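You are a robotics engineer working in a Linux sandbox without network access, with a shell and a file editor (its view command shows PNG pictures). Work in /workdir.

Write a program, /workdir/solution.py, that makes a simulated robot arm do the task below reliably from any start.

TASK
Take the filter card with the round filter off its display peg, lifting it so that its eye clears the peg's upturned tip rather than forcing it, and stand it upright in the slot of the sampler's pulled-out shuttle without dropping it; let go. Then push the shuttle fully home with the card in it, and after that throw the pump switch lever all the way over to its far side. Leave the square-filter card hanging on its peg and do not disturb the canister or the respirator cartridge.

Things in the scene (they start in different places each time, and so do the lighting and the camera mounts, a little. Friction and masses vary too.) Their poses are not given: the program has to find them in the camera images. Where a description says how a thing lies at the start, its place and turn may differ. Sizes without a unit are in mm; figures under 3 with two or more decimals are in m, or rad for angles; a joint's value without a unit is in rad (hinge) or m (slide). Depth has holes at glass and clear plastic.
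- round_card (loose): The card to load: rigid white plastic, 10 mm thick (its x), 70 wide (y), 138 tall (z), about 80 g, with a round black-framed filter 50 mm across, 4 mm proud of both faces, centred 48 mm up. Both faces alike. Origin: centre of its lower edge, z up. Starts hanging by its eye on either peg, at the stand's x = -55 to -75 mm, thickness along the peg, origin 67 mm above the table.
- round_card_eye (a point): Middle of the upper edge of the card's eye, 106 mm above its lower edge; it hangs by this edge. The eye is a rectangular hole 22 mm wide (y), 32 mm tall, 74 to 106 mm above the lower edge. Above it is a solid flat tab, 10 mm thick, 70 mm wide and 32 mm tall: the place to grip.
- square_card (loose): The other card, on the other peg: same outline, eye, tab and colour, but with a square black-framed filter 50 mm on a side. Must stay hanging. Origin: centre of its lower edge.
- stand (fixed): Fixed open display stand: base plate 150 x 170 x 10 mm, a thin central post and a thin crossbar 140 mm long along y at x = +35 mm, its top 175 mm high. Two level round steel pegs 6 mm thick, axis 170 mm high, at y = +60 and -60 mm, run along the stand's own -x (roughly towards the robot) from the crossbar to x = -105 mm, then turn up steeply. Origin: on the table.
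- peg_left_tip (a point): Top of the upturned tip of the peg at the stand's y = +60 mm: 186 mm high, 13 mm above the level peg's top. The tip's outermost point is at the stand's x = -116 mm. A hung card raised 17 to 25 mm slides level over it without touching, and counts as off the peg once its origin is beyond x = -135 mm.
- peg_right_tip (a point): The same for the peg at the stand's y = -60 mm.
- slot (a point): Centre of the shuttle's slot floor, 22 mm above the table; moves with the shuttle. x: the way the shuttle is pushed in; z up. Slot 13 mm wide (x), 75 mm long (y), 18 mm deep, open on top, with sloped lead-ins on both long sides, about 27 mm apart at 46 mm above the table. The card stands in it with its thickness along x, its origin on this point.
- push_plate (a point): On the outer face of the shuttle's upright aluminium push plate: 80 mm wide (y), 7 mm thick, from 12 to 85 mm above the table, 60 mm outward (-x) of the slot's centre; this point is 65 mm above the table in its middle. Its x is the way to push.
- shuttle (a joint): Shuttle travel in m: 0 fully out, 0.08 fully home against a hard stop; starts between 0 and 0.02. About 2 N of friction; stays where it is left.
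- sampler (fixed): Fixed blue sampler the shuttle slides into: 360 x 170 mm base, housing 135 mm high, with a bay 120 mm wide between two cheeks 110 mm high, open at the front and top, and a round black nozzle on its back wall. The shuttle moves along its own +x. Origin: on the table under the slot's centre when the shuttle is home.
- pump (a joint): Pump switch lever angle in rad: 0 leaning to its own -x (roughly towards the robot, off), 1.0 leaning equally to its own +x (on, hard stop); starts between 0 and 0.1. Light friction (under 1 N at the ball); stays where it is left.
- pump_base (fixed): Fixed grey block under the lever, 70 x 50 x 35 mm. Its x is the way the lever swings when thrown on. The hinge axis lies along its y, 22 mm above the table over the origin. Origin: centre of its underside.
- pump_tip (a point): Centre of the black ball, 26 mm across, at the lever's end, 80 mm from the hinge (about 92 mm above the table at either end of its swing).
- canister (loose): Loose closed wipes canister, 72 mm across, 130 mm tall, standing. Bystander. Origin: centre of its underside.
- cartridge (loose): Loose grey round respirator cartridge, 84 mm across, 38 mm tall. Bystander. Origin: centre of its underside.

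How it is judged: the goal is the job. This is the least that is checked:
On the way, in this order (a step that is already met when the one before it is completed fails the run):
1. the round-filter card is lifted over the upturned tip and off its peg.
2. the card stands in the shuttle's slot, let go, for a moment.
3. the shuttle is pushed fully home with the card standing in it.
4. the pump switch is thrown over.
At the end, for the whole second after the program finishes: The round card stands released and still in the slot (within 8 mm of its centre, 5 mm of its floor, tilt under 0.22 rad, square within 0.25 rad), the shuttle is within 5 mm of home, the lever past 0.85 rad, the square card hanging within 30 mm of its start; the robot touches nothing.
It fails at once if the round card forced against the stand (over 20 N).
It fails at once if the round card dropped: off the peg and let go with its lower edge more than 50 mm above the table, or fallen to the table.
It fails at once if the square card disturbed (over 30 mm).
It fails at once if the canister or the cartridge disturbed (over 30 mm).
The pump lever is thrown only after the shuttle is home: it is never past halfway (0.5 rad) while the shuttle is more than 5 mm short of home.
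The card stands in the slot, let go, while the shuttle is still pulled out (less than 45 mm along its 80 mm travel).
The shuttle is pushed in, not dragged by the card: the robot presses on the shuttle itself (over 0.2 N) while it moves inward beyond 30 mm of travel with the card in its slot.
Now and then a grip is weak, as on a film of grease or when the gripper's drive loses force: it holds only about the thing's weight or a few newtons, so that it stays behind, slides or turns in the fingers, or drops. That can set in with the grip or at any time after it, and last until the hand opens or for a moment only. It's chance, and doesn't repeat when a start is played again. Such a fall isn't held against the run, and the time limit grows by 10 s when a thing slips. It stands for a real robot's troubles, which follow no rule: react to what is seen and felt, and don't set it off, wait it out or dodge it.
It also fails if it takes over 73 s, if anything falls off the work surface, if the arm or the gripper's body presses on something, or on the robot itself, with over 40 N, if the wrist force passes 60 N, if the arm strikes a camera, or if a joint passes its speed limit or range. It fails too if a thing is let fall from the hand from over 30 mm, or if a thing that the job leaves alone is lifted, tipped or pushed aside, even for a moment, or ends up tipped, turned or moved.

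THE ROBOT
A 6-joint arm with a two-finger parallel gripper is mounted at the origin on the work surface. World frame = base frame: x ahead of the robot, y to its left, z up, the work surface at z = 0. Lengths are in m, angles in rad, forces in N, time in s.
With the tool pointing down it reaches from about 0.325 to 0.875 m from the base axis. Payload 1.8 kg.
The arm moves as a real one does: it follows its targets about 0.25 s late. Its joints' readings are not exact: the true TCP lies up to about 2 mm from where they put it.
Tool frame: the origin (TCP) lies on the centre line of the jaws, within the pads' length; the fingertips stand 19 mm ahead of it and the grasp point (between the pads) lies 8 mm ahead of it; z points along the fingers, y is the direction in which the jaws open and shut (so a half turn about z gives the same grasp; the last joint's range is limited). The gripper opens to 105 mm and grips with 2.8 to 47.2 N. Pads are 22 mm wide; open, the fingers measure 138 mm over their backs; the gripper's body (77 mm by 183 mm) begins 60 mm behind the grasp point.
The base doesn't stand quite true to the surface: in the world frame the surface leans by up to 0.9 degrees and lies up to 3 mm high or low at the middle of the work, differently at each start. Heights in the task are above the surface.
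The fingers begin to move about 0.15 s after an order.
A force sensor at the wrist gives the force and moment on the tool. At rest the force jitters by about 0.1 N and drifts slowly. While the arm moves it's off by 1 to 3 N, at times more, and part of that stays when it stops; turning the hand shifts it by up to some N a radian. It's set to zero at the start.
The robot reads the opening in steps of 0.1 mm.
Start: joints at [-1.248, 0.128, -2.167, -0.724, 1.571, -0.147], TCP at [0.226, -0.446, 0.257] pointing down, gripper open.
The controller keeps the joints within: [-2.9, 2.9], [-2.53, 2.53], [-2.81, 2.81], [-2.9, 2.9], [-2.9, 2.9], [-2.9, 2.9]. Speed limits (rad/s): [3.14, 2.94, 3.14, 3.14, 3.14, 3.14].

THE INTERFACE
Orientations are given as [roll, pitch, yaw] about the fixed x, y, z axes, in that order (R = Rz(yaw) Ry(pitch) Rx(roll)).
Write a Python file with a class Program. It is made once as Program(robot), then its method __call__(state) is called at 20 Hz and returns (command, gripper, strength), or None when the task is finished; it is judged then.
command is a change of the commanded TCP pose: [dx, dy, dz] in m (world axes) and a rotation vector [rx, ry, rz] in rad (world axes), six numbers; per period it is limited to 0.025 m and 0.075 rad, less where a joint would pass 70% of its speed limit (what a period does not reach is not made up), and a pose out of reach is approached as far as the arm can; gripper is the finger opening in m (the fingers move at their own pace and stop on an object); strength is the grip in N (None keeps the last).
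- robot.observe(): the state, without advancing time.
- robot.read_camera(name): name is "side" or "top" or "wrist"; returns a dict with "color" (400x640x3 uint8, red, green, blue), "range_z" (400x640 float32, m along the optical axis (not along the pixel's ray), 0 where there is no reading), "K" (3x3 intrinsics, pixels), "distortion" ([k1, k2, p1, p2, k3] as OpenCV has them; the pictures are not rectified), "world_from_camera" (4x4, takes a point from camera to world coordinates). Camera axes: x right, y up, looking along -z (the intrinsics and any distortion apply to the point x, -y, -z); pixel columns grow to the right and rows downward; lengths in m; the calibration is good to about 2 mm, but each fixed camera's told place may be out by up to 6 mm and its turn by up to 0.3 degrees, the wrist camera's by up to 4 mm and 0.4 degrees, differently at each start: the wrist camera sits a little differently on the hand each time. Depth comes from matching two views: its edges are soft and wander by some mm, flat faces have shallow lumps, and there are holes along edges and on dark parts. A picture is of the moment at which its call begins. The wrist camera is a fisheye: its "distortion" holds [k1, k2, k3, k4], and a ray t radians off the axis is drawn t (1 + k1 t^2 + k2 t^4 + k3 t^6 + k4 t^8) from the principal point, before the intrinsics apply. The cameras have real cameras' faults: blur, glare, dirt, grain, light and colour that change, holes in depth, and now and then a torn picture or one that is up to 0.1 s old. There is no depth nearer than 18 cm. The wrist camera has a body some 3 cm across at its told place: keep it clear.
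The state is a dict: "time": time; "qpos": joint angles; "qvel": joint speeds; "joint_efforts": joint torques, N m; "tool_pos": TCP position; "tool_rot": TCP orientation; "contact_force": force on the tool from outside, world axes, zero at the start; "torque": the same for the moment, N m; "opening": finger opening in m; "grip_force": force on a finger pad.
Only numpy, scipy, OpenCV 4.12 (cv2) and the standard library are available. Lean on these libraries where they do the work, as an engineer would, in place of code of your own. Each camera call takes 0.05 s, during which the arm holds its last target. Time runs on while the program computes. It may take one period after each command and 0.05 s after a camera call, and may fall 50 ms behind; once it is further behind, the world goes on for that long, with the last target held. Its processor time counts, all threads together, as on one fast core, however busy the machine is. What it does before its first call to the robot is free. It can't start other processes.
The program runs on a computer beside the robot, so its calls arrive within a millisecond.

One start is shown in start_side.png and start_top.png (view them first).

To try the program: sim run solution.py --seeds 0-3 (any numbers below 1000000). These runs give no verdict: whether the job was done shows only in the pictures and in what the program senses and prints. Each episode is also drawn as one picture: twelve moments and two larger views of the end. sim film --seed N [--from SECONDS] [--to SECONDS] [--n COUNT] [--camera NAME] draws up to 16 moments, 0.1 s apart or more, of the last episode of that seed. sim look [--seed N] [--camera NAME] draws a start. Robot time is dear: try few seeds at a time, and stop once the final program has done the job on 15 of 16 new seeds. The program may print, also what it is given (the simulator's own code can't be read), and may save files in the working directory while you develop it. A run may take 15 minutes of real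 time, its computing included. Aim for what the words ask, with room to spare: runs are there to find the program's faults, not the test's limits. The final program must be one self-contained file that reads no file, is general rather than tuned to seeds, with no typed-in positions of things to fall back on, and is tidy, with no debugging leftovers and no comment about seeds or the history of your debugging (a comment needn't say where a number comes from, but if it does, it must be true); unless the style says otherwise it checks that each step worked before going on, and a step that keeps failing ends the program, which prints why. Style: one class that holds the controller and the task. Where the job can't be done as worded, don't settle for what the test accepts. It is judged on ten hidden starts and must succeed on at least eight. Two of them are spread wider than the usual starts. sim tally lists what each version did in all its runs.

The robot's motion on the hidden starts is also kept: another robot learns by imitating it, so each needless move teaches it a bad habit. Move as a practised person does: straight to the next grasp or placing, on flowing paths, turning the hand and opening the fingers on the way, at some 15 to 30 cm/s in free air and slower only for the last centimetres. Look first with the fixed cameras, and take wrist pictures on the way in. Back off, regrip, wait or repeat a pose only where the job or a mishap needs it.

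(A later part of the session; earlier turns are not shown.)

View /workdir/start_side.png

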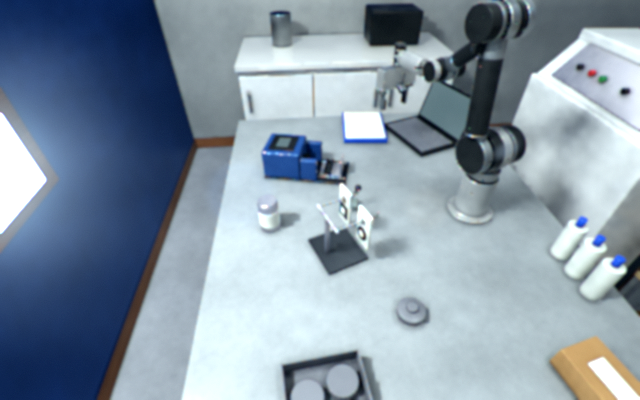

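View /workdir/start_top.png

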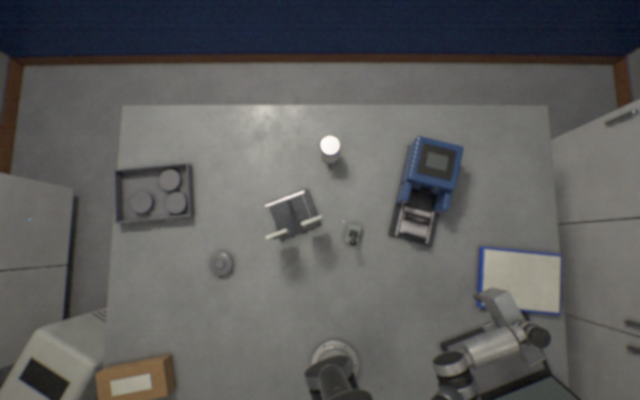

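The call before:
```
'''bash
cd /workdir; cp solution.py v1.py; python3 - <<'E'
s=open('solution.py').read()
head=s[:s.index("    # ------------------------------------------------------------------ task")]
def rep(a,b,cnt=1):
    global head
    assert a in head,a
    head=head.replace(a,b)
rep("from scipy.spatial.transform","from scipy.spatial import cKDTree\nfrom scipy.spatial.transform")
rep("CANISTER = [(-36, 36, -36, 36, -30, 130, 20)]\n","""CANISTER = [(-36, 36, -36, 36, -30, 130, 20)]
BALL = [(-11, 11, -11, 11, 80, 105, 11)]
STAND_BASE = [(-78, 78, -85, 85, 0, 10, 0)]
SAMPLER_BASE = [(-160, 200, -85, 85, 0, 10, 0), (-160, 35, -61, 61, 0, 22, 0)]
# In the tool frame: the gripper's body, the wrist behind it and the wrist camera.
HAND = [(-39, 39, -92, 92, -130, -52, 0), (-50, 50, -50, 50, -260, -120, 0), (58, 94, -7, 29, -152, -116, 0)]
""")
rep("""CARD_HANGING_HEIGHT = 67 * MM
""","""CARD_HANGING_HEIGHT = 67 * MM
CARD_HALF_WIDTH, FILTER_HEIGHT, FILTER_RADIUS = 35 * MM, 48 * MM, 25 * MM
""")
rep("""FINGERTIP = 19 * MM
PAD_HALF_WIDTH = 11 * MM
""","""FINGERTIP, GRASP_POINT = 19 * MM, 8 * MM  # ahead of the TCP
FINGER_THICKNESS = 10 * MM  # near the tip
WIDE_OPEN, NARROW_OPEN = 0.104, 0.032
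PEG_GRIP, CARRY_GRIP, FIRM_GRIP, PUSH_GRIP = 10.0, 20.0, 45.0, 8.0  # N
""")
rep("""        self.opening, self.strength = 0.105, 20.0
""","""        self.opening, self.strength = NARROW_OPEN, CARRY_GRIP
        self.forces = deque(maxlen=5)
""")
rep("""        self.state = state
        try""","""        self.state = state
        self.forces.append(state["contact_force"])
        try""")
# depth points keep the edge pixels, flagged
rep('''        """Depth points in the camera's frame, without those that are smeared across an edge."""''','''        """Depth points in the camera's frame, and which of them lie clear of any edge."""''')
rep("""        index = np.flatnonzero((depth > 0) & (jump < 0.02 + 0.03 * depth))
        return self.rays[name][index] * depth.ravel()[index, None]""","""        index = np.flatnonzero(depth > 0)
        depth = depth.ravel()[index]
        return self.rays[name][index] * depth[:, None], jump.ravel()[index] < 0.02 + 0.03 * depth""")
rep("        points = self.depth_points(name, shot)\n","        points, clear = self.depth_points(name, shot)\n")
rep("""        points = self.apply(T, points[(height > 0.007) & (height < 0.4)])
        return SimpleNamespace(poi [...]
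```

```text
seed 0: ran (56.67 s, 0.22 s of it while the program computed)
  : {'wrist_N': 20.11, 'joint_speed': 0.28}
    Stopped at 55.2 s: too many mishaps; push shuttle is still to do
seed 0 drawn, picture: /workdir/pics/film_25_0.png
1 run
seed 0 round [ 0.54 -0.51] plan [0.   0.   0.04] travel 0 lever 0.06 end 55.2
     choose_car@0.0 F7 | take_from_@3.1 F3 | unhook@5.3 F7 slid[0.3,1.0] | stand_in_s@6.8 F3 held0 [ -0.1  -0.  134. ] at [  0.2   1.2 135.5] sd [0.2 0.3 0.2] z 21.0 | push_shutt@13.0 F19 | throw_leve@16.4 F3 | push_shutt@19.7 F20 | throw_leve@23.5 F3 | push_shutt@26.8 F19 | throw_leve@30.6 F2 | push_shutt@33.9 F19 | throw_leve@37.7 F3 | push_shutt@41.0 F20 | throw_leve@44.9 F3 | push_shutt@48.1 F19 | throw_leve@52.0 F2 | @55.2 F0
10.02 stand_in_slot/move [ 550.8 -266.2  201.8] [ 6.3  3.3 44.2] F [-4.2 -7.8 -1.6] M [-0.31  0.13  0.08] op 10.0 20.0
10.12 stand_in_slot/move [ 548.5 -266.   193. ] [11.2 -0.8 42.5] F [-2.6 -8.9 -1.1] M [-0.32  0.08  0.09] op 10.0 20.0
10.27 stand_in_slot/wait [ 548.5 -266.   189.7] [ 8.1 -0.9 25.9] F [-4.8 -8.6 -1.5] M [-0.28  0.15  0.09] op 10.0 20.0
10.42 stand_in_slot/wait [ 548.5 -266.   189.7] [ 5.  -0.8 11.2] F [-3.9 -8.2 -0.5] M [-0.28  0.14  0.09] op 10.0 20.0
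10.62 stand_in_slot/press/move [ 548.5 -266.   185.7] [ 1.8 -0.5  7.4] F [-3.7 -8.7 -0.7] M [-0.27  0.15  0.1 ] op 10.0 20.0
10.77 stand_in_slot/press/move [ 548.4 -266.1  179.7] [ 1.2 -0.5 12.4] F [-4.  -8.5 -0.3] M [-0.26  0.14  0.09] op 10.0 20.0
10.87 stand_in_slot/press/move [ 548.3 -266.1  175.7] [ 1.2 -0.6 14.9] F [-4.2 -8.7 -0.2] M [-0.27  0.13  0.09] op 10.0 20.0
10.97 stand_in_slot/press/move [ 548.2 -266.2  171.7] [ 0.8 -0.5 14. ] F [-3.6 -8.2 -0.8] M [-0.27  0.14  0.09] op 10.0 20.0
11.07 stand_in_slot/press/move [ 548.2 -266.2  167.7] [ 0.4 -0.4 12.5] F [-3.5 -8.4 -1.1] M [-0.27  0.14  0.09] op 10.0 20.0
11.17 stand_in_slot/press/move [ 548.1 -266.3  163.7] [ 0.3 -0.3 12.1] F [-4.5 -8.1 -0.9] M [-0.27  0.14  0.09] op 10.0 20.0
11.27 stand_in_slot/press/move [ 548.1 -266.3  161.4] [ 0.3 -0.4 10.5] F [-4.1 -8.5 -0.4] M [-0.27  0.14  0.09] op 10.0 20.0
11.37 stand_in_slot/press/move [ 548.1 -266.3  159.9] [ 0.3 -0.4  8.2] F [-4.1 -8.6 -0.7] M [-0.27  0.14  0.09] op 10.0 20.0
11.47 stand_in_slot/press/move [ 548.1 -266.3  158.4] [ 0.1 -0.4  6.3] F [-3.9 -8.6 -1.3] M [-0.27  0.14  0.1 ] op 10.0 20.0
11.57 stand_in_slot/press/move [ 548.1 -266.3  156.9] [ 0.1 -0.4  5.5] F [-4.  -8.3 -0.7] M [-0.27  0.14  0.09] op 10.0 20.0
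11.67 stand_in_slot/press/move [ 548.1 -266.3  155.5] [ 0.2 -0.5  5.3] F [-3.9 -8.7 -0.4] M [-0.27  0.13  0.09] op 10.0 20.0
11.77 stand_in_slot/press/wait [ 548.1 -266.3  155.5] [ 0.2 -0.5  3.9] F [-3.9 -8.7 -0.5] M [-0.27  0.14  0.09] op 10.0 20.0
11.87 stand_in_slot/press/wait [ 548.1 -266.3  155.5] [ 0.2 -0.5  2.4] F [-4.1 -8.6 -0.7] M [-0.27  0.13  0.09] op 10.0 20.0
11.97 stand_in_slot/press/wait [ 548.1 -266.3  155.5] [ 0.1 -0.5  1.3] F [-3.7 -8.4 -0.8] M [-0.28  0.13  0.1 ] op 10.0 20.0
12.07 stand_in_slot/press/wait [ 548.1 -266.3  155.5] [ 0.2 -0.5  1.1] F [-3.6 -8.5 -0.7] M [-0.27  0.14  0.09] op 10.0 20.0
12.17 stand_in_slot/release/wait [ 548.1 -266.3  155.5] [ 0.2 -0.5  1.1] F [-3.7 -8.4 -0.7] M [-0.27  0.13  0.09] op 10.0 20.0
12.32 stand_in_slot/release/wait [ 548.1 -266.3  155.5] [ 0.2 -0.5  1.1] F [-3.7 -8.4 -0.8] M [-0.27  0.13  0.09] op 10.0 20.0
12.42 stand_in_slot/release/wait [ 548.1 -266.3  155.5] [ 0.2 -0.6  1.1] F [-3.9 -8.3 -0. ] M [-0.27  0.13  0.09] op 14.0 0.0
12.52 stand_in_slot/rise/move [ 548.1 -266.3  161.5] [ 0.3 -0.6 -4.9] F [-3.7 -8.4 -0.1] M [-0.27  0.13  0.09] op 30.6 0.0
12.62 stand_in_slot/rise/move [ 548.1 -266.3  174.5] [  0.3  -0.6 -17.9] F [-3.7 -8.4  0.1] M [-0.27  0.14  0.09] op 49.4 0.0
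12.72 stand_in_slot/rise/move [ 548.1 -266.3  187.7] [  0.   -0.4 -31.1] F [-3.6 -8.9  0.1] M [-0.29  0.1   0.1 ] op 68.4 0.0
12.82 stand_in_slot/rise/move [ 548.1 -266.3  196.7] [ -3.1   1.6 -38.2] F [-4.6 -8.4 -1.6] M [-0.25  0.17  0.09] op 87.6 0.0
12.92 stand_in_slot/rise/move [ 548.1 -266.3  200.5] [ -2.5   1.3 -29. ] F [-3.8 -8.8 -0.4] M [-0.27  0.12  0.1 ] op 101.5 0.0
13.02 push_shuttle/move [ 542.1 -266.2  200.5] [  5.2   0.3 -14.4] F [-3.3 -9.5 -0. ] M [-0.27  0.13  0.09] op 103.7 0.0
13.17 push_shuttle/move [ 516.1 -265.8  200.2] [31.  -0.6 -2.4] F [-4.  -8.1  0. ] M [-0.24  0.14  0.09] op 104.0 0.0
13.32 push_shuttle/move [ 482.5 -265.4  195.3] [59.  -2.6  6.5] F [-2.6 -9.1  0.3] M [-0.29  0.07  0.08] op 104.0 0.0
13.47 push_shuttle/move [ 449.1 -265.1  185. ] [69.2 -2.1 14.8] F [-4.1 -8.1  1. ] M [-0.27  0.1   0.1 ] op 104.0 0.0
13.62 push_shuttle/move [ 419.3 -264.9  174.2] [69.1 -2.7 22.4] F [-4.2 -7.9 -0.8] M [-0.28  0.11  0.09] op 104.0 0.0
13.77 push_shuttle/move [ 404.7 -264.7  158.9] [52.  -2.8 29.3] F [-4.3 -8.8  1.8] M [-0.27  0.12  0.1 ] op 104.0 0.0
13.92 push_shuttle/move [ 404.5 -264.7  144. ] [24.5 -2.9 33.9] F [-4.8 -9.4  0.2] M [-0.29  0.16  0.09] op 104.0 0.0
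14.07 push_shuttle/move [ 404.8 -264.7  123. ] [ 9.3 -3.4 45.3] F [-4.  -7.7  1.3] M [-0.27  0.16  0.09] op 104.0 0.0
14.17 push_shuttle/move [ 405.4 -264.8  109. ] [ 4.6 -3.3 49.4] F [-4.2 -7.8  0.8] M [-0.26  0.17  0.09] op 104.0 0.0
14.27 push_shuttle/move [ 406.7 -264.8   95.5] [ 2.5 -3.8 50.8] F [-4.  -9.3  0.3] M [-0.27  0.15  0.09] op 104.0 0.0
14.37 push_shuttle/move [ 409.5 -264.8   86.2] [-0.8 -3.6 44. ] F [-4.2 -8.4  0. ] M [-0.26  0.15  0.09] op 104.0 0.0
14.47 push_shuttle/move [ 415.7 -264.8   84. ] [-6.9 -3.7 30.8] F [-3.5 -8.3  0.5] M [-0.26  0.14  0.09] op 104.0 0.0
14.57 sh_shuttle/push_to_stop/press/move [ 421.3 -264.9   84. ] [-12.3  -3.9  17.7] F [-3.6 -9.   0.2] M [-0.28  0.13  0.09] op 104.0 0.0
14.67 sh_shuttle/push_to_stop/press/move [ 428.3 -264.9   84. ] [-20.   -3.1   7.7] F [-4.7 -8.3 -0.5] M [-0.25  0.19  0.09] op 104.0 0.0
14.77 sh_shuttle/push_to_stop/press/move [ 433. -265.   84.] [-20.1  -2.7   3.7] F [-4.2 -8.1  0.5] M [-0.26  0.16  0.09] op 104.0 0.0
14.87 sh_shuttle/push_to_stop/press/move [ 441.  -265.1   84. ] [-20.1  -2.9   3.6] F [-6.1 -7.6 -1.9] M [-0.15  0.54  0.08] op 104.0 1.0
14.97 sh_shuttle/push_to_stop/press/move [ 449.  -265.1   84. ] [-20.7  -2.7   3.8] F [ -7.  -10.4   1. ] M [-0.65  0.57 -0.05] op 103.9 1.3
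15.07 sh_shuttle/push_to_stop/press/move [ 457.  -265.2   84. ] [-21.5  -2.4   3.4] F [-6.8 -9.8  2.4] M [-0.54  0.48 -0.01] op 103.9 1.3
15.17 sh_shuttle/push_to_stop/press/move [ 465.  -265.3   84. ] [-22.2  -1.7   2.5] F [-7.2 -9.2  2.1] M [-0.52  0.47 -0.01] op 103.9 1.3
15.27 sh_shuttle/push_to_stop/press/move [ 473.  -265.3   84. ] [-22.6  -1.1   1.8] F [-6.6 -9.6  2. ] M [-0.49  0.47  0.  ] op 103.9 1.4
15.37 sh_shuttle/push_to_stop/press/move [ 481.  -265.4   84. ] [-22.8  -0.9   1.4] F [ -6.3 -10.    2.1] M [-0.47  0.45  0.02] op 103.9 1.3
15.47 sh_shuttle/push_to_stop/press/move [ 489.  -265.5   84. ] [-22.9  -0.7   1.1] F [-6.7 -9.4  2.3] M [-0.44  0.45  0.02] op 103.9 1.3
15.57 sh_shuttle/push_to_stop/press/move [ 495.9 -265.5   84. ] [-21.9  -0.7   1. ] F [ -6.2 -10.5   2. ] M [-0.55  0.47 -0.02] op 103.9 1.3
15.67 sh_shuttle/push_to_stop/press/move [ 498.8 -265.5   84. ] [-16.8  -0.6   0.9] F [-5.7 -9.9  1.7] M [-0.51  0.45 -0.01] op 103.9 1.3
15.77 sh_shuttle/push_to_stop/press/move [ 501.3 -265.6   84. ] [-12.1  -0.6   0.8] F [-17.2  -5.7  10.8] M [0.01 2.15 0.03] op 103.8 8.6
15.87 push_shuttle/move [ 490.3 -266.1   86.1] [ 3.6 -0.1 -1.3] F [-19.5  -6.8  12.2] M [-0.05  2.13  0.16] op 94.6 8.2
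15.97 push_shuttle/move [ 483.8 -265.7   93.7] [12.3 -0.6 -8.9] F [-20.   -7.2  12.5] M [-0.09  2.18  0.15] op 89.9 8.2
16.07 push_shuttle/move [ 478.4 -265.4  106.5] [ 17.8  -0.9 -21.7] F [-18.8  -8.3  11.1] M [-0.22  2.18  0.11] op 90.0 8.1
16.17 push_shuttle/move [ 474.4 -265.3  126.1] [ 17.3   0.1 -40.5] F [-15.4 -18.2  -3. ] M [-1.86  2.23 -0.46] op 99.1 5.4
16.27 push_shuttle/move [ 469.3 -265.3  151.6] [ 19.2   3.1 -58.1] F [-3.4 -8.9 -0.7] M [-0.26  0.13  0.1 ] op 103.4 0.0
16.37 push_shuttle/move [ 465.8 -265.3  169. ] [ 18.7   3.7 -61.1] F [-3.7 -9.7 -0.8] M [-0.27  0.13  0.09] op 103.9 0.0
16.47 throw_lever/move [ 462.4 -265.2  186.4] [ 17.9   3.4 -58.2] F [-4.6 -8.4  0.1] M [-0.27  0.13  0.09] op 104.0 0.0
16.57 throw_lever/move [ 460.2 -265.2  199.7] [ 16.6   2.9 -49.2] F [-4.2 -8.5  0.6] M [-0.29  0.12  0.09] op 104.0 0.0
16.72 throw_lever/move [ 459.8 -265.2  211.4] [  9.9   4.4 -36.2] F [-4.  -7.5  0.3] M [-0.27  0.14  0.09] op 83.3 0.0
16.87 throw_lever/move [ 461.9 -258.2  203.3] [  2.6  -1.2 -12. ] F [-3.5 -8.7  0.1] M [-0.28  0.15  0.09] op 55.0 0.0
16.97 throw_lever/move [ 458.7 -243.4  200.6] [  5.5 -16.5   0.5] F [-4.2 -9.   0.7] M [-0.28  0.13  0.1 ] op 37.1 0.0
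17.12 throw_lever/move [ 448.7 -209.9  200. ] [ 15.3 -50.    4.8] F [-3.2 -8.5  1.7] M [-0.31  0.08  0.09] op 32.2 0.0
17.27 throw_lever/move [ 438.3 -176.5  200. ] [ 18.4 -67.8  -0.6] F [-4.1 -9.   0.4] M [-0.29  0.14  0.09] op 32.0 0.0
17.37 throw_lever/move [ 430.6 -151.3  200. ] [ 21.3 -75.1  -0.7] F [-3.8 -9.  -0.4] M [-0.31  0.12  0.1 ] op 32.0 0.0
17.52 throw_lever/move [ 420.3 -117.9  200. ] [ 22.3 -75.3  -0.6] F [-3.9 -6.4 -1.7] M [-0.23  0.16  0.1 ] op 32.0 0.0
17.67 throw_lever/move [409.5 -85.1 200. ] [ 23.3 -74.2  -0.3] F [-5.2 -6.8 -0.4] M [-0.23  0.15  0.09] op 32.0 0.0
17.77 throw_lever/move [401.9 -60.4 200. ] [ 24.3 -76.9   0.2] F [-4.8 -8.3 -0.5] M [-0.28  0.14  0.09] op 32.0 0.0
17.92 throw_lever/move [391.7 -27.7 200. ] [ 23.5 -74.5   0. ] F [-4.2 -6.2 -0.2] M [-0.21  0.17  0.09] op 32.0 0.0
18.07 throw_lever/move [382.8   3.4 197.9] [ 22.1 -71.7   2.3] F [-4.9 -6.4  0.1] M [-0.22  0.16  0.09] op 32.0 0.0
18.17 throw_lever/move [379.6  17.9 192.7] [ 18.9 -64.5   7.8] F [-4.8 -8.4 -0.6] M [-0.27  0.16  0.1 ] op 32.0 0.0
18.32 throw_lever/move [376.5  29.5 176.4] [ 12.9 -43.9  22.6] F [-4.9 -6.4  0.3] M [-0.2   0.19  0.09] op 32.0 0.0
18.47 throw_lever/move [376.7  29.9 155.5] [  7.8 -21.4  40.1] F [-4.8 -6.8  0.1] M [-0.2   0.17  0.09] op 32.0 0.0
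18.57 throw_lever/move [377.3  29.5 141.5] [  4.6 -11.   46.1] F [-5.7 -6.5  0.7] M [-0.19  0.2   0.08] op 32.0 0.0
18.72 throw_lever/rise/move [377.5  29.5 135.5] [ 3.7 -5.  33.2] F [-4.6 -6.9  0. ] M [-0.21  0.18  0.09] op 32.0 0.0
18.82 throw_lever/rise/move [377.8  29.3 131. ] [ 2.3 -3.6 24.2] F [-5.1 -5.7 -0.1] M [-0.23  0.17  0.08] op 32.0 0.0
18.92 throw_lever/rise/move [377.9  29.3 141.3] [ 2.2 -3.2  4.7] F [-4.4 -7.   0.1] M [-0.22  0.17  0.08] op 32.0 0.0
19.02 throw_lever/rise/move [377.8  29.3 155.3] [  1.7  -3.1 -16.4] F [-4.8 -7.8 -0.7] M [-0.23  0.16  0.09] op 32.0 0.0
19.12 throw_lever/rise/move [377.7  29.4 169.3] [  1.2  -2.5 -30.9] F [-4.6 -7.3  0.8] M [-0.22  0.12  0.08] op 32.0 0.0
19.22 throw_lever/rise/move [377.6  29.4 183.3] [ -3.1  -1.5 -40.8] F [-6.  -7.  -0.2] M [-0.21  0.21  0.09] op 32.0 0.0
19.32 throw_lever/rise/move [377.5  29.4 197.3] [ -3.   -1.4 -42.8] F [-5.3 -7.8 -0.4] M [-0.24  0.17  0.09] op 32.0 0.0
19.42 throw_lever/rise/move [377.4  29.5 209.7] [ -1.9  -1.5 -41.1] F [-5.  -7.2 -0.4] M [-0.23  0.17  0.08] op 32.0 0.0
19.52 throw_lever/rise/move [377.3  29.5 217.6] [ -1.6  -1.4 -35.2] F [-4.9 -7.6  0.4] M [-0.23  0.16  0.08] op 32.0 0.0
19.62 throw_lever/rise/move [377.3  29.5 220. ] [ -1.4  -1.3 -24.2] F [-4.7 -6.9 -0.2] M [-0.23  0.16  0.08] op 32.0 0.0
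19.72 push_shuttle/move [380.5  24.4 220. ] [ -4.5   3.9 -12.9] F [-5.5 -7.4  0.3] M [-0.22  0.17  0.09] op 32.0 0.0
19.87 push_shuttle/move [394.4   2.4 220. ] [-17.9  25.9  -3.8] F [-5.5 -7.8 -0.3] M [-0.22  0.18  0.09] op 36.1 0.0
20.02 push_shuttle/move [412.5 -26.3 220. ] [-31.2  50.6   0.4] F [-5.4 -6.5 -0.7] M [-0.17  0.2   0.09] op 62.0 0.0
20.17 push_shuttle/move [431.2 -55.9 220. ] [-37.1  62.    3.5] F [-4.9 -8.   0.3] M [-0.21  0.19  0.08] op 90.6 0.0
20.32 push_shuttle/move [449.9 -85.5 220. ] [-39.1  65.9   3.3] F [-4.2 -6.9 -0.3] M [-0.22  0.18  0.08] op 103.3 0.0
20.47 push_shuttle/move [ 468.6 -115.1  220. ] [-39.6  67.2   3.1] F [-5.6 -7.7  0.2] M [-0.24  0.16  0.09] op 103.9 0.0
20.62 push_shuttle/move [ 487.2 -144.7  220. ] [-39.5  67.5   3.1] F [-3.8 -7.8 -0.6] M [-0.24  0.17  0.09] op 104.0 0.0
20.77 push_shuttle/move [ 505.9 -174.3  220. ] [-39.4  67.7   3.2] F [-5.7 -7.7 -0.8] M [-0.23  0.17  0.09] op 104.0 0.0
20.92 push_shuttle/move [ 524.6 -203.9  220. ] [-39.2  67.8   3.3] F [-5.1 -8.7 -1.2] M [-0.24  0.17  0.09] op 104.0 0.0
21.07 push_shuttle/move [ 543.1 -233.3  220. ] [-38.8  67.7   3.4] F [-3.7 -8.6  0.1] M [-0.25  0.16  0.09] op 104.0 0.0
21.22 push_shuttle/move [ 553.4 -257.1  218.4] [-30.3  62.1   5. ] F [-2.8 -8.9  0.7] M [-0.25  0.15  0.09] op 104.0 0.0
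21.37 push_shuttle/move [ 538.4 -265.7  211.7] [ 2.  42.5 11.2] F [-4.2 -8.2  0.5] M [-0.26  0.13  0.09] op 104.0 0.0
21.52 push_shuttle/move [ 509.  -265.6  202.1] [39.2 19.5 17.4] F [-3.6 -8.9  0.3] M [-0.31  0.06  0.09] op 104.0 0.0
21.67 push_shuttle/move [ 482.1 -265.4  189.6] [57.3  5.5 24.5] F [-2.8 -8.3  0.6] M [-0.32  0.05  0.09] op 104.0 0.0
21.82 push_shuttle/move [ 472.1 -265.3  171.4] [43.1  1.3 30.2] F [-2.5 -8.1  0.1] M [-0.27  0.12  0.09] op 104.0 0.0
21.97 push_shuttle/move [ 471.8 -265.3  150.4] [21.  -0.1 41.1] F [-4.4 -8.   0.8] M [-0.28  0.14  0.08] op 104.0 0.0
22.12 push_shuttle/move [ 472.  -265.3  130. ] [ 9.5 -1.  50.4] F [-3.6 -8.8  0.9] M [-0.27  0.16  0.08] op 104.0 0.0
22.27 push_shuttle/move [ 473.2 -265.3  109. ] [ 3.9 -0.6 51.7] F [-3.9 -8.1  0.5] M [-0.25  0.16  0.08] op 104.0 0.0
22.37 push_shuttle/move [ 475.1 -265.3   95.6] [ 2.1 -1.1 53.5] F [-4.  -7.2  0.6] M [-0.26  0.14  0.08] op 104.0 0.0
22.47 push_shuttle/move [ 478.3 -265.4   86.3] [-0.8 -1.4 45.9] F [-4.6 -7.9  0.1] M [-0.26  0.14  0.09] op 104.0 0.0
22.57 push_shuttle/move [ 484.4 -265.4   84. ] [-6.7 -1.6 30.8] F [-4.4 -8.1  0.5] M [-0.26  0.14  0.09] op 104.0 0.0
22.67 sh_shuttle/push_to_stop/press/move [ 490.3 -265.5   84. ] [-12.5  -1.7  16.5] F [-3.6 -8.4  0.2] M [-0.28  0.12  0.11] op 104.0 0.0
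22.77 sh_shuttle/push_to_stop/press/move [ 497.3 -265.5   84. ] [-20.1  -1.3   5.9] F [-4.8 -8.6 -0.1] M [-0.26  0.19  0.08] op 104.0 0.0
22.87 sh_shuttle/push_to_stop/press/move [ 500.3 -265.6   84. ] [-17.7  -2.1   2.8] F [-3.5 -7.5 -0.5] M [-0.26  0.17  0.09] op 104.0 0.0
22.97 ush_to_stop/press/yield_to_contact [ 490.3 -268.3   87.3] [0. 0. 0.] F [-22.5  -3.7   7.7] M [0.62 2.58 0.46] op 101.9 8.3
23.07 push_shuttle/move [ 485.9 -267.    91.2] [ 8.7 -1.3 -4. ] F [-19.7  -6.5   9.2] M [0.11 2.37 0.2 ] op 93.1 8.1
23.17 push_shuttle/move [ 479.6 -265.5  102.3] [ 15.3  -2.8 -15.2] F [-19.8  -5.4  10.1] M [0.31 2.33 0.27] op 92.5 8.1
23.27 push_shuttle/move [ 475.2 -265.3  121.8] [ 17.3  -2.7 -34.2] F [-19.6 -16.7  -2.3] M [-1.69  3.08 -0.45] op 97.4 7.9
23.37 push_shuttle/move [ 470.1 -265.3  147.3] [ 19.2  -0.7 -53.5] F [-3.2 -7.7  0. ] M [-0.25  0.11  0.09] op 103.2 0.0
23.47 push_shuttle/move [ 465.8 -265.3  169. ] [ 19.8   0.1 -61.6] F [-4.  -9.3 -0.8] M [-0.25  0.14  0.09] op 103.9 0.0
23.57 throw_lever/move [ 462.4 -265.2  186.4] [ 18.8   0.  -59. ] F [-2.7 -8.1 -0.4] M [-0.27  0.13  0.09] op 104.0 0.0
< truncated lines 124-253 >
...[-0.2   0.21  0.08] op 32.0 0.0
40.02 throw_lever/rise/move [377.2  28.9 135.5] [ 4.2 -5.1 33.8] F [-5.  -6.6 -0.2] M [-0.21  0.18  0.08] op 32.0 0.0
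40.12 throw_lever/rise/move [377.5  28.7 131. ] [ 2.7 -3.6 24.8] F [-5.2 -7.2 -0.3] M [-0.22  0.19  0.09] op 32.0 0.0
40.22 throw_lever/rise/move [377.6  28.7 141.3] [ 2.5 -3.2  5.3] F [-5.2 -7.2  0.6] M [-0.22  0.17  0.08] op 32.0 0.0
40.32 throw_lever/rise/move [377.5  28.7 155.3] [  2.   -3.1 -15.9] F [-4.7 -6.8 -0.4] M [-0.23  0.16  0.08] op 32.0 0.0
40.42 throw_lever/rise/move [377.4  28.8 169.3] [  1.4  -2.6 -30.5] F [-4.3 -7.3  0.5] M [-0.23  0.11  0.08] op 32.0 0.0
40.52 throw_lever/rise/move [377.3  28.8 183.3] [ -2.9  -1.7 -40.5] F [-4.9 -7.5 -0.5] M [-0.21  0.21  0.09] op 32.0 0.0
40.62 throw_lever/rise/move [377.2  28.9 197.3] [ -2.9  -1.5 -42.6] F [-4.9 -7.  -0.3] M [-0.23  0.16  0.09] op 32.0 0.0
40.72 throw_lever/rise/move [377.1  28.9 209.7] [ -1.8  -1.6 -40.8] F [-4.5 -8.4  0.5] M [-0.23  0.16  0.09] op 32.0 0.0
40.82 throw_lever/rise/move [377.   28.9 217.6] [ -1.5  -1.5 -34.9] F [-5.1 -7.2  0.3] M [-0.23  0.17  0.09] op 32.0 0.0
40.92 throw_lever/rise/move [377.   28.9 220. ] [ -1.2  -1.4 -23.9] F [-4.4 -7.1 -0.1] M [-0.23  0.17  0.09] op 32.0 0.0
41.02 push_shuttle/move [380.2  23.8 220. ] [ -4.3   3.7 -12.7] F [-4.7 -7.4  0.1] M [-0.23  0.16  0.08] op 32.0 0.0
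41.17 push_shuttle/move [394.1   1.9 220. ] [-17.8  25.7  -3.5] F [-5.  -7.5  0.2] M [-0.25  0.18  0.09] op 36.1 0.0
41.32 push_shuttle/move [412.3 -26.8 220. ] [-31.2  50.6   0.5] F [-4.5 -6.1 -0.2] M [-0.18  0.2   0.09] op 62.0 0.0
41.47 push_shuttle/move [431.  -56.4 220. ] [-37.2  62.    3.6] F [-4.7 -7.4 -0.9] M [-0.2   0.19  0.09] op 90.6 0.0
41.62 push_shuttle/move [449.8 -86.  220. ] [-39.1  65.9   3.4] F [-4.5 -8.  -0.4] M [-0.22  0.17  0.09] op 103.3 0.0
41.77 push_shuttle/move [ 468.5 -115.6  220. ] [-39.6  67.1   3.1] F [-5.2 -6.7  0.3] M [-0.23  0.18  0.09] op 103.9 0.0
41.92 push_shuttle/move [ 487.2 -145.1  220. ] [-39.5  67.5   3.3] F [-5.  -9.5  0.8] M [-0.24  0.17  0.08] op 104.0 0.0
42.07 push_shuttle/move [ 505.9 -174.7  220. ] [-39.4  67.7   3.3] F [-3.2 -6.9  0.8] M [-0.23  0.16  0.09] op 104.0 0.0
42.22 push_shuttle/move [ 524.7 -204.3  220. ] [-39.2  67.7   3.4] F [-2.4 -6.7  1. ] M [-0.25  0.16  0.1 ] op 104.0 0.0
42.37 push_shuttle/move [ 543.2 -233.6  220. ] [-38.9  67.6   3.5] F [-3.9 -8.  -0. ] M [-0.25  0.16  0.09] op 104.0 0.0
42.52 push_shuttle/move [ 553.3 -257.3  218.4] [-30.1  61.9   5.2] F [-4.7 -9.   0. ] M [-0.24  0.16  0.09] op 104.0 0.0
42.67 push_shuttle/move [ 538.3 -265.7  211.7] [ 2.3 42.2 11.4] F [-3.1 -9.   0.3] M [-0.26  0.12  0.09] op 104.0 0.0
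42.82 push_shuttle/move [ 508.9 -265.6  202.1] [39.3 19.3 17.4] F [-1.6 -8.1 -0. ] M [-0.29  0.07  0.09] op 104.0 0.0
42.97 push_shuttle/move [ 482.1 -265.4  189.6] [57.3  5.3 24.6] F [-2.8 -8.   1. ] M [-0.32  0.05  0.09] op 104.0 0.0
43.12 push_shuttle/move [ 472.1 -265.3  171.3] [43.1  1.3 30.3] F [-3.8 -7.9  0.2] M [-0.28  0.12  0.09] op 104.0 0.0
43.27 push_shuttle/move [ 471.8 -265.3  150.3] [20.9 -0.2 41.2] F [-3.5 -9.2  0.6] M [-0.28  0.14  0.09] op 104.0 0.0
43.42 push_shuttle/move [ 472.  -265.3  130. ] [ 9.5 -1.  50.4] F [-4.  -8.5  0.8] M [-0.27  0.17  0.08] op 104.0 0.0
43.57 push_shuttle/move [ 473.2 -265.3  109. ] [ 3.9 -0.6 51.7] F [-3.4 -7.9 -0.9] M [-0.26  0.16  0.09] op 104.0 0.0
43.67 push_shuttle/move [ 475.1 -265.3   95.6] [ 2.1 -1.1 53.6] F [-2.9 -9.1  1.1] M [-0.27  0.15  0.09] op 104.0 0.0
43.77 push_shuttle/move [ 478.3 -265.4   86.3] [-0.8 -1.5 46. ] F [-3.6 -8.8  1.1] M [-0.26  0.15  0.08] op 104.0 0.0
43.87 push_shuttle/move [ 484.4 -265.4   84. ] [-6.8 -1.6 30.8] F [-4.4 -9.3  0.1] M [-0.26  0.15  0.09] op 104.0 0.0
43.97 sh_shuttle/push_to_stop/press/move [ 490.3 -265.5   84. ] [-12.5  -1.7  16.5] F [-3.6 -8.2  0.8] M [-0.27  0.13  0.11] op 104.0 0.0
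44.07 sh_shuttle/push_to_stop/press/move [ 497.3 -265.5   84. ] [-20.1  -1.4   5.9] F [-4.7 -9.  -0.7] M [-0.28  0.2   0.09] op 104.0 0.0
44.17 sh_shuttle/push_to_stop/press/move [ 500.3 -265.6   84. ] [-17.7  -2.1   2.8] F [-4.  -7.8  0.1] M [-0.27  0.17  0.1 ] op 104.0 0.0
44.27 sh_shuttle/push_to_stop/press/move [ 497.8 -265.5   84. ] [-7.6 -2.8  3.3] F [-21.4  -3.7   7.6] M [0.61 2.59 0.45] op 102.0 8.3
44.37 push_shuttle/move [ 491.2 -267.9   88.3] [ 3.5 -0.4 -1.1] F [-20.2  -6.4   8.4] M [0.1  2.42 0.2 ] op 93.0 8.1
44.47 push_shuttle/move [ 483.9 -266.3   94.9] [11.9 -2.1 -7.7] F [-20.   -5.6  11.1] M [0.25 2.31 0.25] op 90.8 8.2
44.57 push_shuttle/move [ 477.7 -265.4  109.4] [ 17.9  -3.  -22.2] F [-19.9  -7.1   6.2] M [-0.03  2.58  0.16] op 91.2 8.1
44.67 push_shuttle/move [ 473.  -265.3  132.9] [ 18.2  -2.1 -44.4] F [-11.5 -13.5  -5.4] M [-1.1   1.84 -0.23] op 100.2 3.8
44.77 push_shuttle/move [ 467.9 -265.3  158.4] [ 20.5  -0.3 -60. ] F [-3.5 -8.3 -0.8] M [-0.26  0.12  0.08] op 103.6 0.0
44.87 throw_lever/move [ 464.  -265.2  178.2] [ 19.9   0.2 -63.1] F [-4.3 -8.3 -1.3] M [-0.26  0.14  0.09] op 103.9 0.0
44.97 throw_lever/move [ 461.2 -265.2  193.6] [ 18.5  -0.2 -56. ] F [-3.3 -8.4 -0.9] M [-0.26  0.14  0.08] op 104.0 0.0
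45.12 throw_lever/move [ 459.  -265.2  209.8] [ 13.6   0.2 -39.9] F [-4.1 -8.5  0.9] M [-0.28  0.15  0.09] op 92.2 0.0
45.22 throw_lever/move [ 461.2 -265.   208.8] [  6.8   1.3 -24.8] F [-4.4 -8.9  1.1] M [-0.27  0.13  0.09] op 74.0 0.0
45.37 throw_lever/move [ 460.8 -251.8  201.7] [  3.4 -11.   -1.7] F [-3.5 -8.8 -0.4] M [-0.25  0.15  0.09] op 45.5 0.0
45.52 throw_lever/move [ 452.8 -222.3  200. ] [ 11.2 -40.4   6.9] F [-3.9 -8.6  0.5] M [-0.26  0.13  0.09] op 32.6 0.0
45.62 throw_lever/move [ 445.2 -197.2  200. ] [ 16.7 -62.8   4.5] F [ -3.7 -10.    0.1] M [-0.37  0.12  0.09] op 32.0 0.0
45.77 throw_lever/move [ 435.  -163.7  200. ] [ 19.2 -71.9  -0.7] F [-4.5 -7.6 -0.1] M [-0.24  0.14  0.1 ] op 32.0 0.0
45.92 throw_lever/move [ 424.2 -130.2  200. ] [ 22.1 -74.5  -0.3] F [-4.7 -7.8 -0.1] M [-0.23  0.14  0.09] op 32.0 0.0
46.02 throw_lever/move [ 416.2 -105.4  200. ] [ 24.  -77.7   0.4] F [-3.1 -8.8  0.1] M [-0.28  0.14  0.09] op 32.0 0.0
46.17 throw_lever/move [405.8 -72.  200. ] [ 23.8 -75.7   0.3] F [-4.4 -7.4  0.2] M [-0.22  0.18  0.09] op 32.0 0.0
46.32 throw_lever/move [395.8 -38.3 200. ] [ 23.4 -75.3   0.4] F [-4.5 -8.1 -1.3] M [-0.22  0.16  0.09] op 32.0 0.0
46.42 throw_lever/move [389.  -16.2 199.9] [ 23.5 -75.3   0.9] F [-3.5 -6.3 -0.7] M [-0.27  0.15  0.1 ] op 32.0 0.0
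46.57 throw_lever/move [380.9  10.5 195.6] [ 21.2 -66.3   5. ] F [-4.6 -6.5  0.4] M [-0.19  0.16  0.09] op 32.0 0.0
46.72 throw_lever/move [376.6  26.3 182.9] [ 16.3 -50.5  17.5] F [-6.3 -6.4 -0. ] M [-0.2   0.17  0.09] op 32.0 0.0
46.82 throw_lever/move [376.1  28.8 169.3] [ 11.3 -35.1  29.2] F [-6.1 -7.5  0.4] M [-0.22  0.18  0.09] op 32.0 0.0
46.97 throw_lever/move [376.8  28.6 148.3] [  6.3 -15.   44. ] F [-4.9 -5.9 -0. ] M [-0.17  0.19  0.08] op 32.0 0.0
47.12 throw_lever/move [377.2  30.  140. ] [ 4.8 -7.9 36.9] F [-5.1 -7.   1.2] M [-0.21  0.17  0.08] op 32.0 0.0
47.22 throw_lever/rise/move [377.5  29.9 132.1] [ 3.1 -5.6 29.6] F [-4.  -6.9 -1.7] M [-0.22  0.18  0.09] op 32.0 0.0
47.32 throw_lever/rise/move [377.8  29.8 135.2] [ 2.3 -4.2 15.4] F [-4.1 -7.  -0.1] M [-0.21  0.18  0.08] op 32.0 0.0
47.42 throw_lever/rise/move [377.8  29.8 148.3] [ 2.4 -3.5 -5.7] F [-4.3 -6.7  0.6] M [-0.22  0.17  0.08] op 32.0 0.0
47.52 throw_lever/rise/move [377.7  29.9 162.3] [  1.3  -3.  -24.6] F [-5.5 -7.4 -1.9] M [-0.22  0.22  0.09] op 32.0 0.0
47.62 throw_lever/rise/move [377.6  29.9 176.3] [ -0.6  -2.2 -36.3] F [-5.1 -7.4 -0.6] M [-0.23  0.15  0.09] op 32.0 0.0
47.72 throw_lever/rise/move [377.5  30.  190.3] [ -3.4  -1.6 -42.3] F [-4.9 -6.5 -0.8] M [-0.22  0.19  0.08] op 32.0 0.0
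47.82 throw_lever/rise/move [377.4  30.  204.1] [ -2.2  -1.6 -42.2] F [-3.9 -7.1 -0.1] M [-0.22  0.16  0.09] op 32.0 0.0
47.92 throw_lever/rise/move [377.3  30.  214.2] [ -1.6  -1.6 -38.4] F [-3.5 -6.5 -0.2] M [-0.23  0.17  0.08] op 32.0 0.0
48.02 throw_lever/rise/move [377.2  30.  219.8] [ -1.3  -1.5 -30.3] F [-5.  -6.2  1. ] M [-0.22  0.17  0.09] op 32.0 0.0
48.12 push_shuttle/move [378.3  28.3 220. ] [ -2.2   0.3 -17.9] F [-4.8 -7.  -0.4] M [-0.23  0.18  0.09] op 32.0 0.0
48.22 push_shuttle/move [383.6  19.9 220. ] [-7.5  8.8 -8.5] F [-4.2 -7.4  0.1] M [-0.23  0.18  0.09] op 32.0 0.0
48.37 push_shuttle/move [400.7  -7.2 220. ] [-23.4  35.9  -2.4] F [-4.9 -7.   0.1] M [-0.21  0.18  0.08] op 43.8 0.0
48.52 push_shuttle/move [419.3 -36.8 220. ] [-34.1  56.6   2.4] F [-5.2 -7.   1.3] M [-0.2   0.18  0.08] op 71.5 0.0
48.67 push_shuttle/move [438.  -66.4 220. ] [-38.6  64.9   3.6] F [-4.5 -8.4  0.5] M [-0.23  0.17  0.08] op 98.9 0.0
48.82 push_shuttle/move [456.7 -96.  220. ] [-39.6  67.4   3.5] F [-5.1 -8.1 -0.9] M [-0.24  0.16  0.09] op 103.8 0.0
48.97 push_shuttle/move [ 475.3 -125.6  220. ] [-39.9  68.3   3.3] F [-3.1 -9.2 -0. ] M [-0.25  0.16  0.09] op 104.0 0.0
49.12 push_shuttle/move [ 494.  -155.2  220. ] [-39.8  68.6   3.4] F [-3.6 -7.9  0.6] M [-0.26  0.15  0.08] op 104.0 0.0
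49.27 push_shuttle/move [ 512.6 -184.9  220. ] [-39.7  68.7   3.5] F [-4.8 -7.  -0.2] M [-0.27  0.15  0.09] op 104.0 0.0
49.42 push_shuttle/move [ 531.1 -214.2  220. ] [-39.3  68.5   3.6] F [-4.3 -8.6  0.8] M [-0.27  0.14  0.09] op 104.0 0.0
49.57 push_shuttle/move [ 548. -241.  220.] [-37.3  65.8   3.7] F [-4.3 -8.2  1.2] M [-0.28  0.14  0.09] op 104.0 0.0
49.72 push_shuttle/move [ 550.8 -262.   216.6] [-21.3  57.3   7.2] F [-3.2 -9.3  1.9] M [-0.28  0.11  0.09] op 104.0 0.0
49.87 push_shuttle/move [ 530.1 -265.8  209. ] [14.9 34.1 13.7] F [-3.4 -8.5  0. ] M [-0.3   0.1   0.09] op 104.0 0.0
50.02 push_shuttle/move [ 499.  -265.5  198.8] [46.9 14.8 18. ] F [-3.1 -7.8 -1.1] M [-0.25  0.16  0.09] op 104.0 0.0
50.17 push_shuttle/move [ 477.2 -265.4  184.3] [54.9  3.5 25.2] F [-3.5 -7.5 -0.3] M [-0.29  0.13  0.09] op 104.0 0.0
50.32 push_shuttle/move [ 471.8 -265.3  164.5] [34.9  0.9 33.7] F [-4.1 -8.4 -0.2] M [-0.27  0.17  0.09] op 104.0 0.0
50.47 push_shuttle/move [ 471.8 -265.3  144. ] [15.8 -0.2 44. ] F [-4.9 -8.1 -0.5] M [-0.27  0.19  0.09] op 104.0 0.0
50.67 push_shuttle/move [ 472.6 -265.3  116. ] [ 5.7 -0.8 51.3] F [-4.5 -6.5  0.1] M [-0.26  0.15  0.09] op 104.0 0.0
50.77 push_shuttle/move [ 474.  -265.3  102.1] [ 2.8 -0.6 53.2] F [-3.6 -7.7  0.4] M [-0.26  0.16  0.09] op 104.0 0.0
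50.87 push_shuttle/move [ 476.4 -265.4   90.3] [ 1.2 -1.3 51.1] F [-4.9 -6.7  1. ] M [-0.26  0.13  0.08] op 104.0 0.0
50.97 push_shuttle/move [ 480.9 -265.4   84.1] [-3.3 -1.4 39.1] F [-4.1 -7.5 -0.5] M [-0.26  0.14  0.09] op 104.0 0.0
51.07 push_shuttle/move [ 486.8 -265.4   84. ] [-8.8 -1.8 23.4] F [-4.1 -8.3  0. ] M [-0.27  0.13  0.09] op 104.0 0.0
51.17 sh_shuttle/push_to_stop/press/move [ 493.8 -265.5   84. ] [-16.5  -1.3  10.5] F [-3.6 -8.1 -0. ] M [-0.27  0.14  0.09] op 104.0 0.0
51.27 sh_shuttle/push_to_stop/press/move [ 500.  -265.6   84. ] [-20.7  -1.7   3.6] F [-4.  -8.1  0.3] M [-0.26  0.17  0.09] op 104.0 0.0
51.37 sh_shuttle/push_to_stop/press/move [ 497.8 -265.5   84. ] [-11.1  -2.4   3. ] F [-3.5 -8.9 -0. ] M [-0.27  0.15  0.09] op 104.0 0.0
51.47 push_shuttle/move [ 488.7 -267.8   88.5] [ 4.2 -0.4 -1.3] F [-19.2  -6.6   8.6] M [0.02 2.4  0.18] op 96.7 8.1
51.57 push_shuttle/move [ 482.5 -266.1   96. ] [12.5 -2.2 -8.8] F [-20.3  -5.1  10.4] M [0.3  2.37 0.26] op 92.5 8.2
51.67 push_shuttle/move [ 477.4 -265.4  111.1] [ 17.3  -2.9 -23.8] F [-19.   -8.4   3.5] M [-0.26  2.63  0.08] op 93.2 7.9
51.77 push_shuttle/move [ 472.7 -265.3  134.6] [ 17.7  -1.7 -45.3] F [-6.7 -9.2 -2.8] M [-0.4   0.7   0.04] op 101.6 1.2
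51.87 push_shuttle/move [ 467.6 -265.3  160.1] [ 20.1  -0.2 -60.2] F [-4.  -8.5 -0.7] M [-0.25  0.13  0.09] op 103.7 0.0
51.97 throw_lever/move [ 464.  -265.2  178.2] [ 19.4   0.2 -61.5] F [-4.4 -8.4 -1. ] M [-0.26  0.14  0.09] op 103.9 0.0
52.07 throw_lever/move [ 461.2 -265.2  193.6] [ 18.2  -0.2 -54.5] F [-4.  -8.2 -0.4] M [-0.26  0.13  0.09] op 104.0 0.0
52.22 throw_lever/move [ 459.  -265.2  209.8] [ 13.3   0.3 -39.6] F [-4.  -7.6  0.7] M [-0.26  0.14  0.09] op 92.2 0.0
52.32 throw_lever/move [ 461.2 -265.   208.8] [  6.6   1.4 -24.8] F [-4.3 -9.   1. ] M [-0.27  0.13  0.09] op 74.0 0.0
52.47 throw_lever/move [ 460.8 -251.8  201.7] [  3.5 -11.   -1.6] F [-4.  -8.9  1.3] M [-0.26  0.14  0.09] op 45.5 0.0
52.62 throw_lever/move [ 452.5 -222.3  200. ] [ 11.4 -40.3   7. ] F [-3.6 -8.3  0.6] M [-0.27  0.13  0.09] op 32.6 0.0
52.72 throw_lever/move [ 445.4 -197.4  200. ] [ 16.4 -62.5   4.5] F [-3.4 -8.7  0.4] M [-0.38  0.12  0.1 ] op 32.0 0.0
52.87 throw_lever/move [ 435.3 -163.9  200. ] [ 18.8 -71.7  -0.7] F [-3.2 -7.5 -0.2] M [-0.24  0.15  0.1 ] op 32.0 0.0
53.02 throw_lever/move [ 423.8 -130.8  200. ] [ 22.5 -74.1  -0.3] F [-3.9 -8.2 -0.2] M [-0.24  0.14  0.1 ] op 32.0 0.0
53.12 throw_lever/move [ 416.2 -105.1  200. ] [ 24.  -78.3   0.4] F [-4.3 -8.4  1. ] M [-0.28  0.13  0.1 ] op 32.0 0.0
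53.27 throw_lever/move [405.9 -71.6 200. ] [ 23.4 -76.6   0.3] F [-4.5 -8.7  0.6] M [-0.21  0.16  0.09] op 32.0 0.0
53.42 throw_lever/move [395.9 -37.8 200. ] [ 23.2 -75.9   0.5] F [-4.7 -7.1  1.3] M [-0.22  0.16  0.09] op 32.0 0.0
53.52 throw_lever/move [388.5 -16.3 199.9] [ 24.  -75.    0.9] F [-4.9 -9.1 -0.3] M [-0.27  0.15  0.09] op 32.0 0.0
53.67 throw_lever/move [380.4  10.4 195.7] [ 21.8 -65.8   5. ] F [-3.9 -5.7  0.3] M [-0.2   0.17  0.09] op 32.0 0.0
53.82 throw_lever/move [376.   26.  182.9] [ 16.6 -50.1  17.5] F [-5.6 -7.3  0.1] M [-0.21  0.16  0.09] op 32.0 0.0
53.92 throw_lever/move [376.4  29.7 169.3] [ 10.6 -35.9  29.2] F [-5.1 -6.7 -0.5] M [-0.22  0.18  0.08] op 32.0 0.0
54.07 throw_lever/move [377.1  29.5 148.3] [  5.5 -16.1  44. ] F [-5.2 -7.2  1.2] M [-0.19  0.19  0.09] op 32.0 0.0
54.22 throw_lever/move [377.3  30.4 140. ] [ 4.7 -7.9 37. ] F [-4.5 -7.3  0.5] M [-0.21  0.17  0.09] op 32.0 0.0
54.32 throw_lever/rise/move [377.6  30.3 132.1] [ 3.1 -5.4 29.6] F [-4.4 -7.7 -0.2] M [-0.22  0.19  0.08] op 32.0 0.0
54.42 throw_lever/rise/move [377.8  30.2 135.2] [ 2.4 -4.  15.4] F [-4.3 -6.9  0.1] M [-0.21  0.18  0.08] op 32.0 0.0
54.52 throw_lever/rise/move [377.8  30.2 148.3] [ 2.5 -3.4 -5.7] F [-5.3 -6.8 -0.4] M [-0.23  0.16  0.08] op 32.0 0.0
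54.62 throw_lever/rise/move [377.7  30.3 162.3] [  1.3  -3.  -24.6] F [-5.3 -7.3 -1.7] M [-0.22  0.23  0.09] op 32.0 0.0
54.72 throw_lever/rise/move [377.6  30.3 176.3] [ -0.6  -2.2 -36.3] F [-5.3 -6.7 -0.2] M [-0.21  0.15  0.09] op 32.0 0.0
54.82 throw_lever/rise/move [377.5  30.3 190.3] [ -3.4  -1.6 -42.3] F [-4.9 -7.6 -0.7] M [-0.22  0.18  0.09] op 32.0 0.0
54.92 throw_lever/rise/move [377.4  30.4 204.1] [ -2.2  -1.6 -42.2] F [-4.4 -8.3 -0.5] M [-0.22  0.17  0.08] op 32.0 0.0
55.02 throw_lever/rise/move [377.3  30.4 214.2] [ -1.6  -1.6 -38.4] F [-5.6 -7.4 -0.5] M [-0.22  0.16  0.09] op 32.0 0.0
55.12 throw_lever/rise/move [377.3  30.4 219.8] [ -1.3  -1.5 -30.3] F [-4.7 -8.1 -0. ] M [-0.22  0.18  0.08] op 32.0 0.0
55.22  [377.3  30.4 220. ] [ -1.1  -1.4 -17.9] F [-4.  -7.2 -0.1] M [-0.22  0.17  0.09] op 32.0 0.0
```

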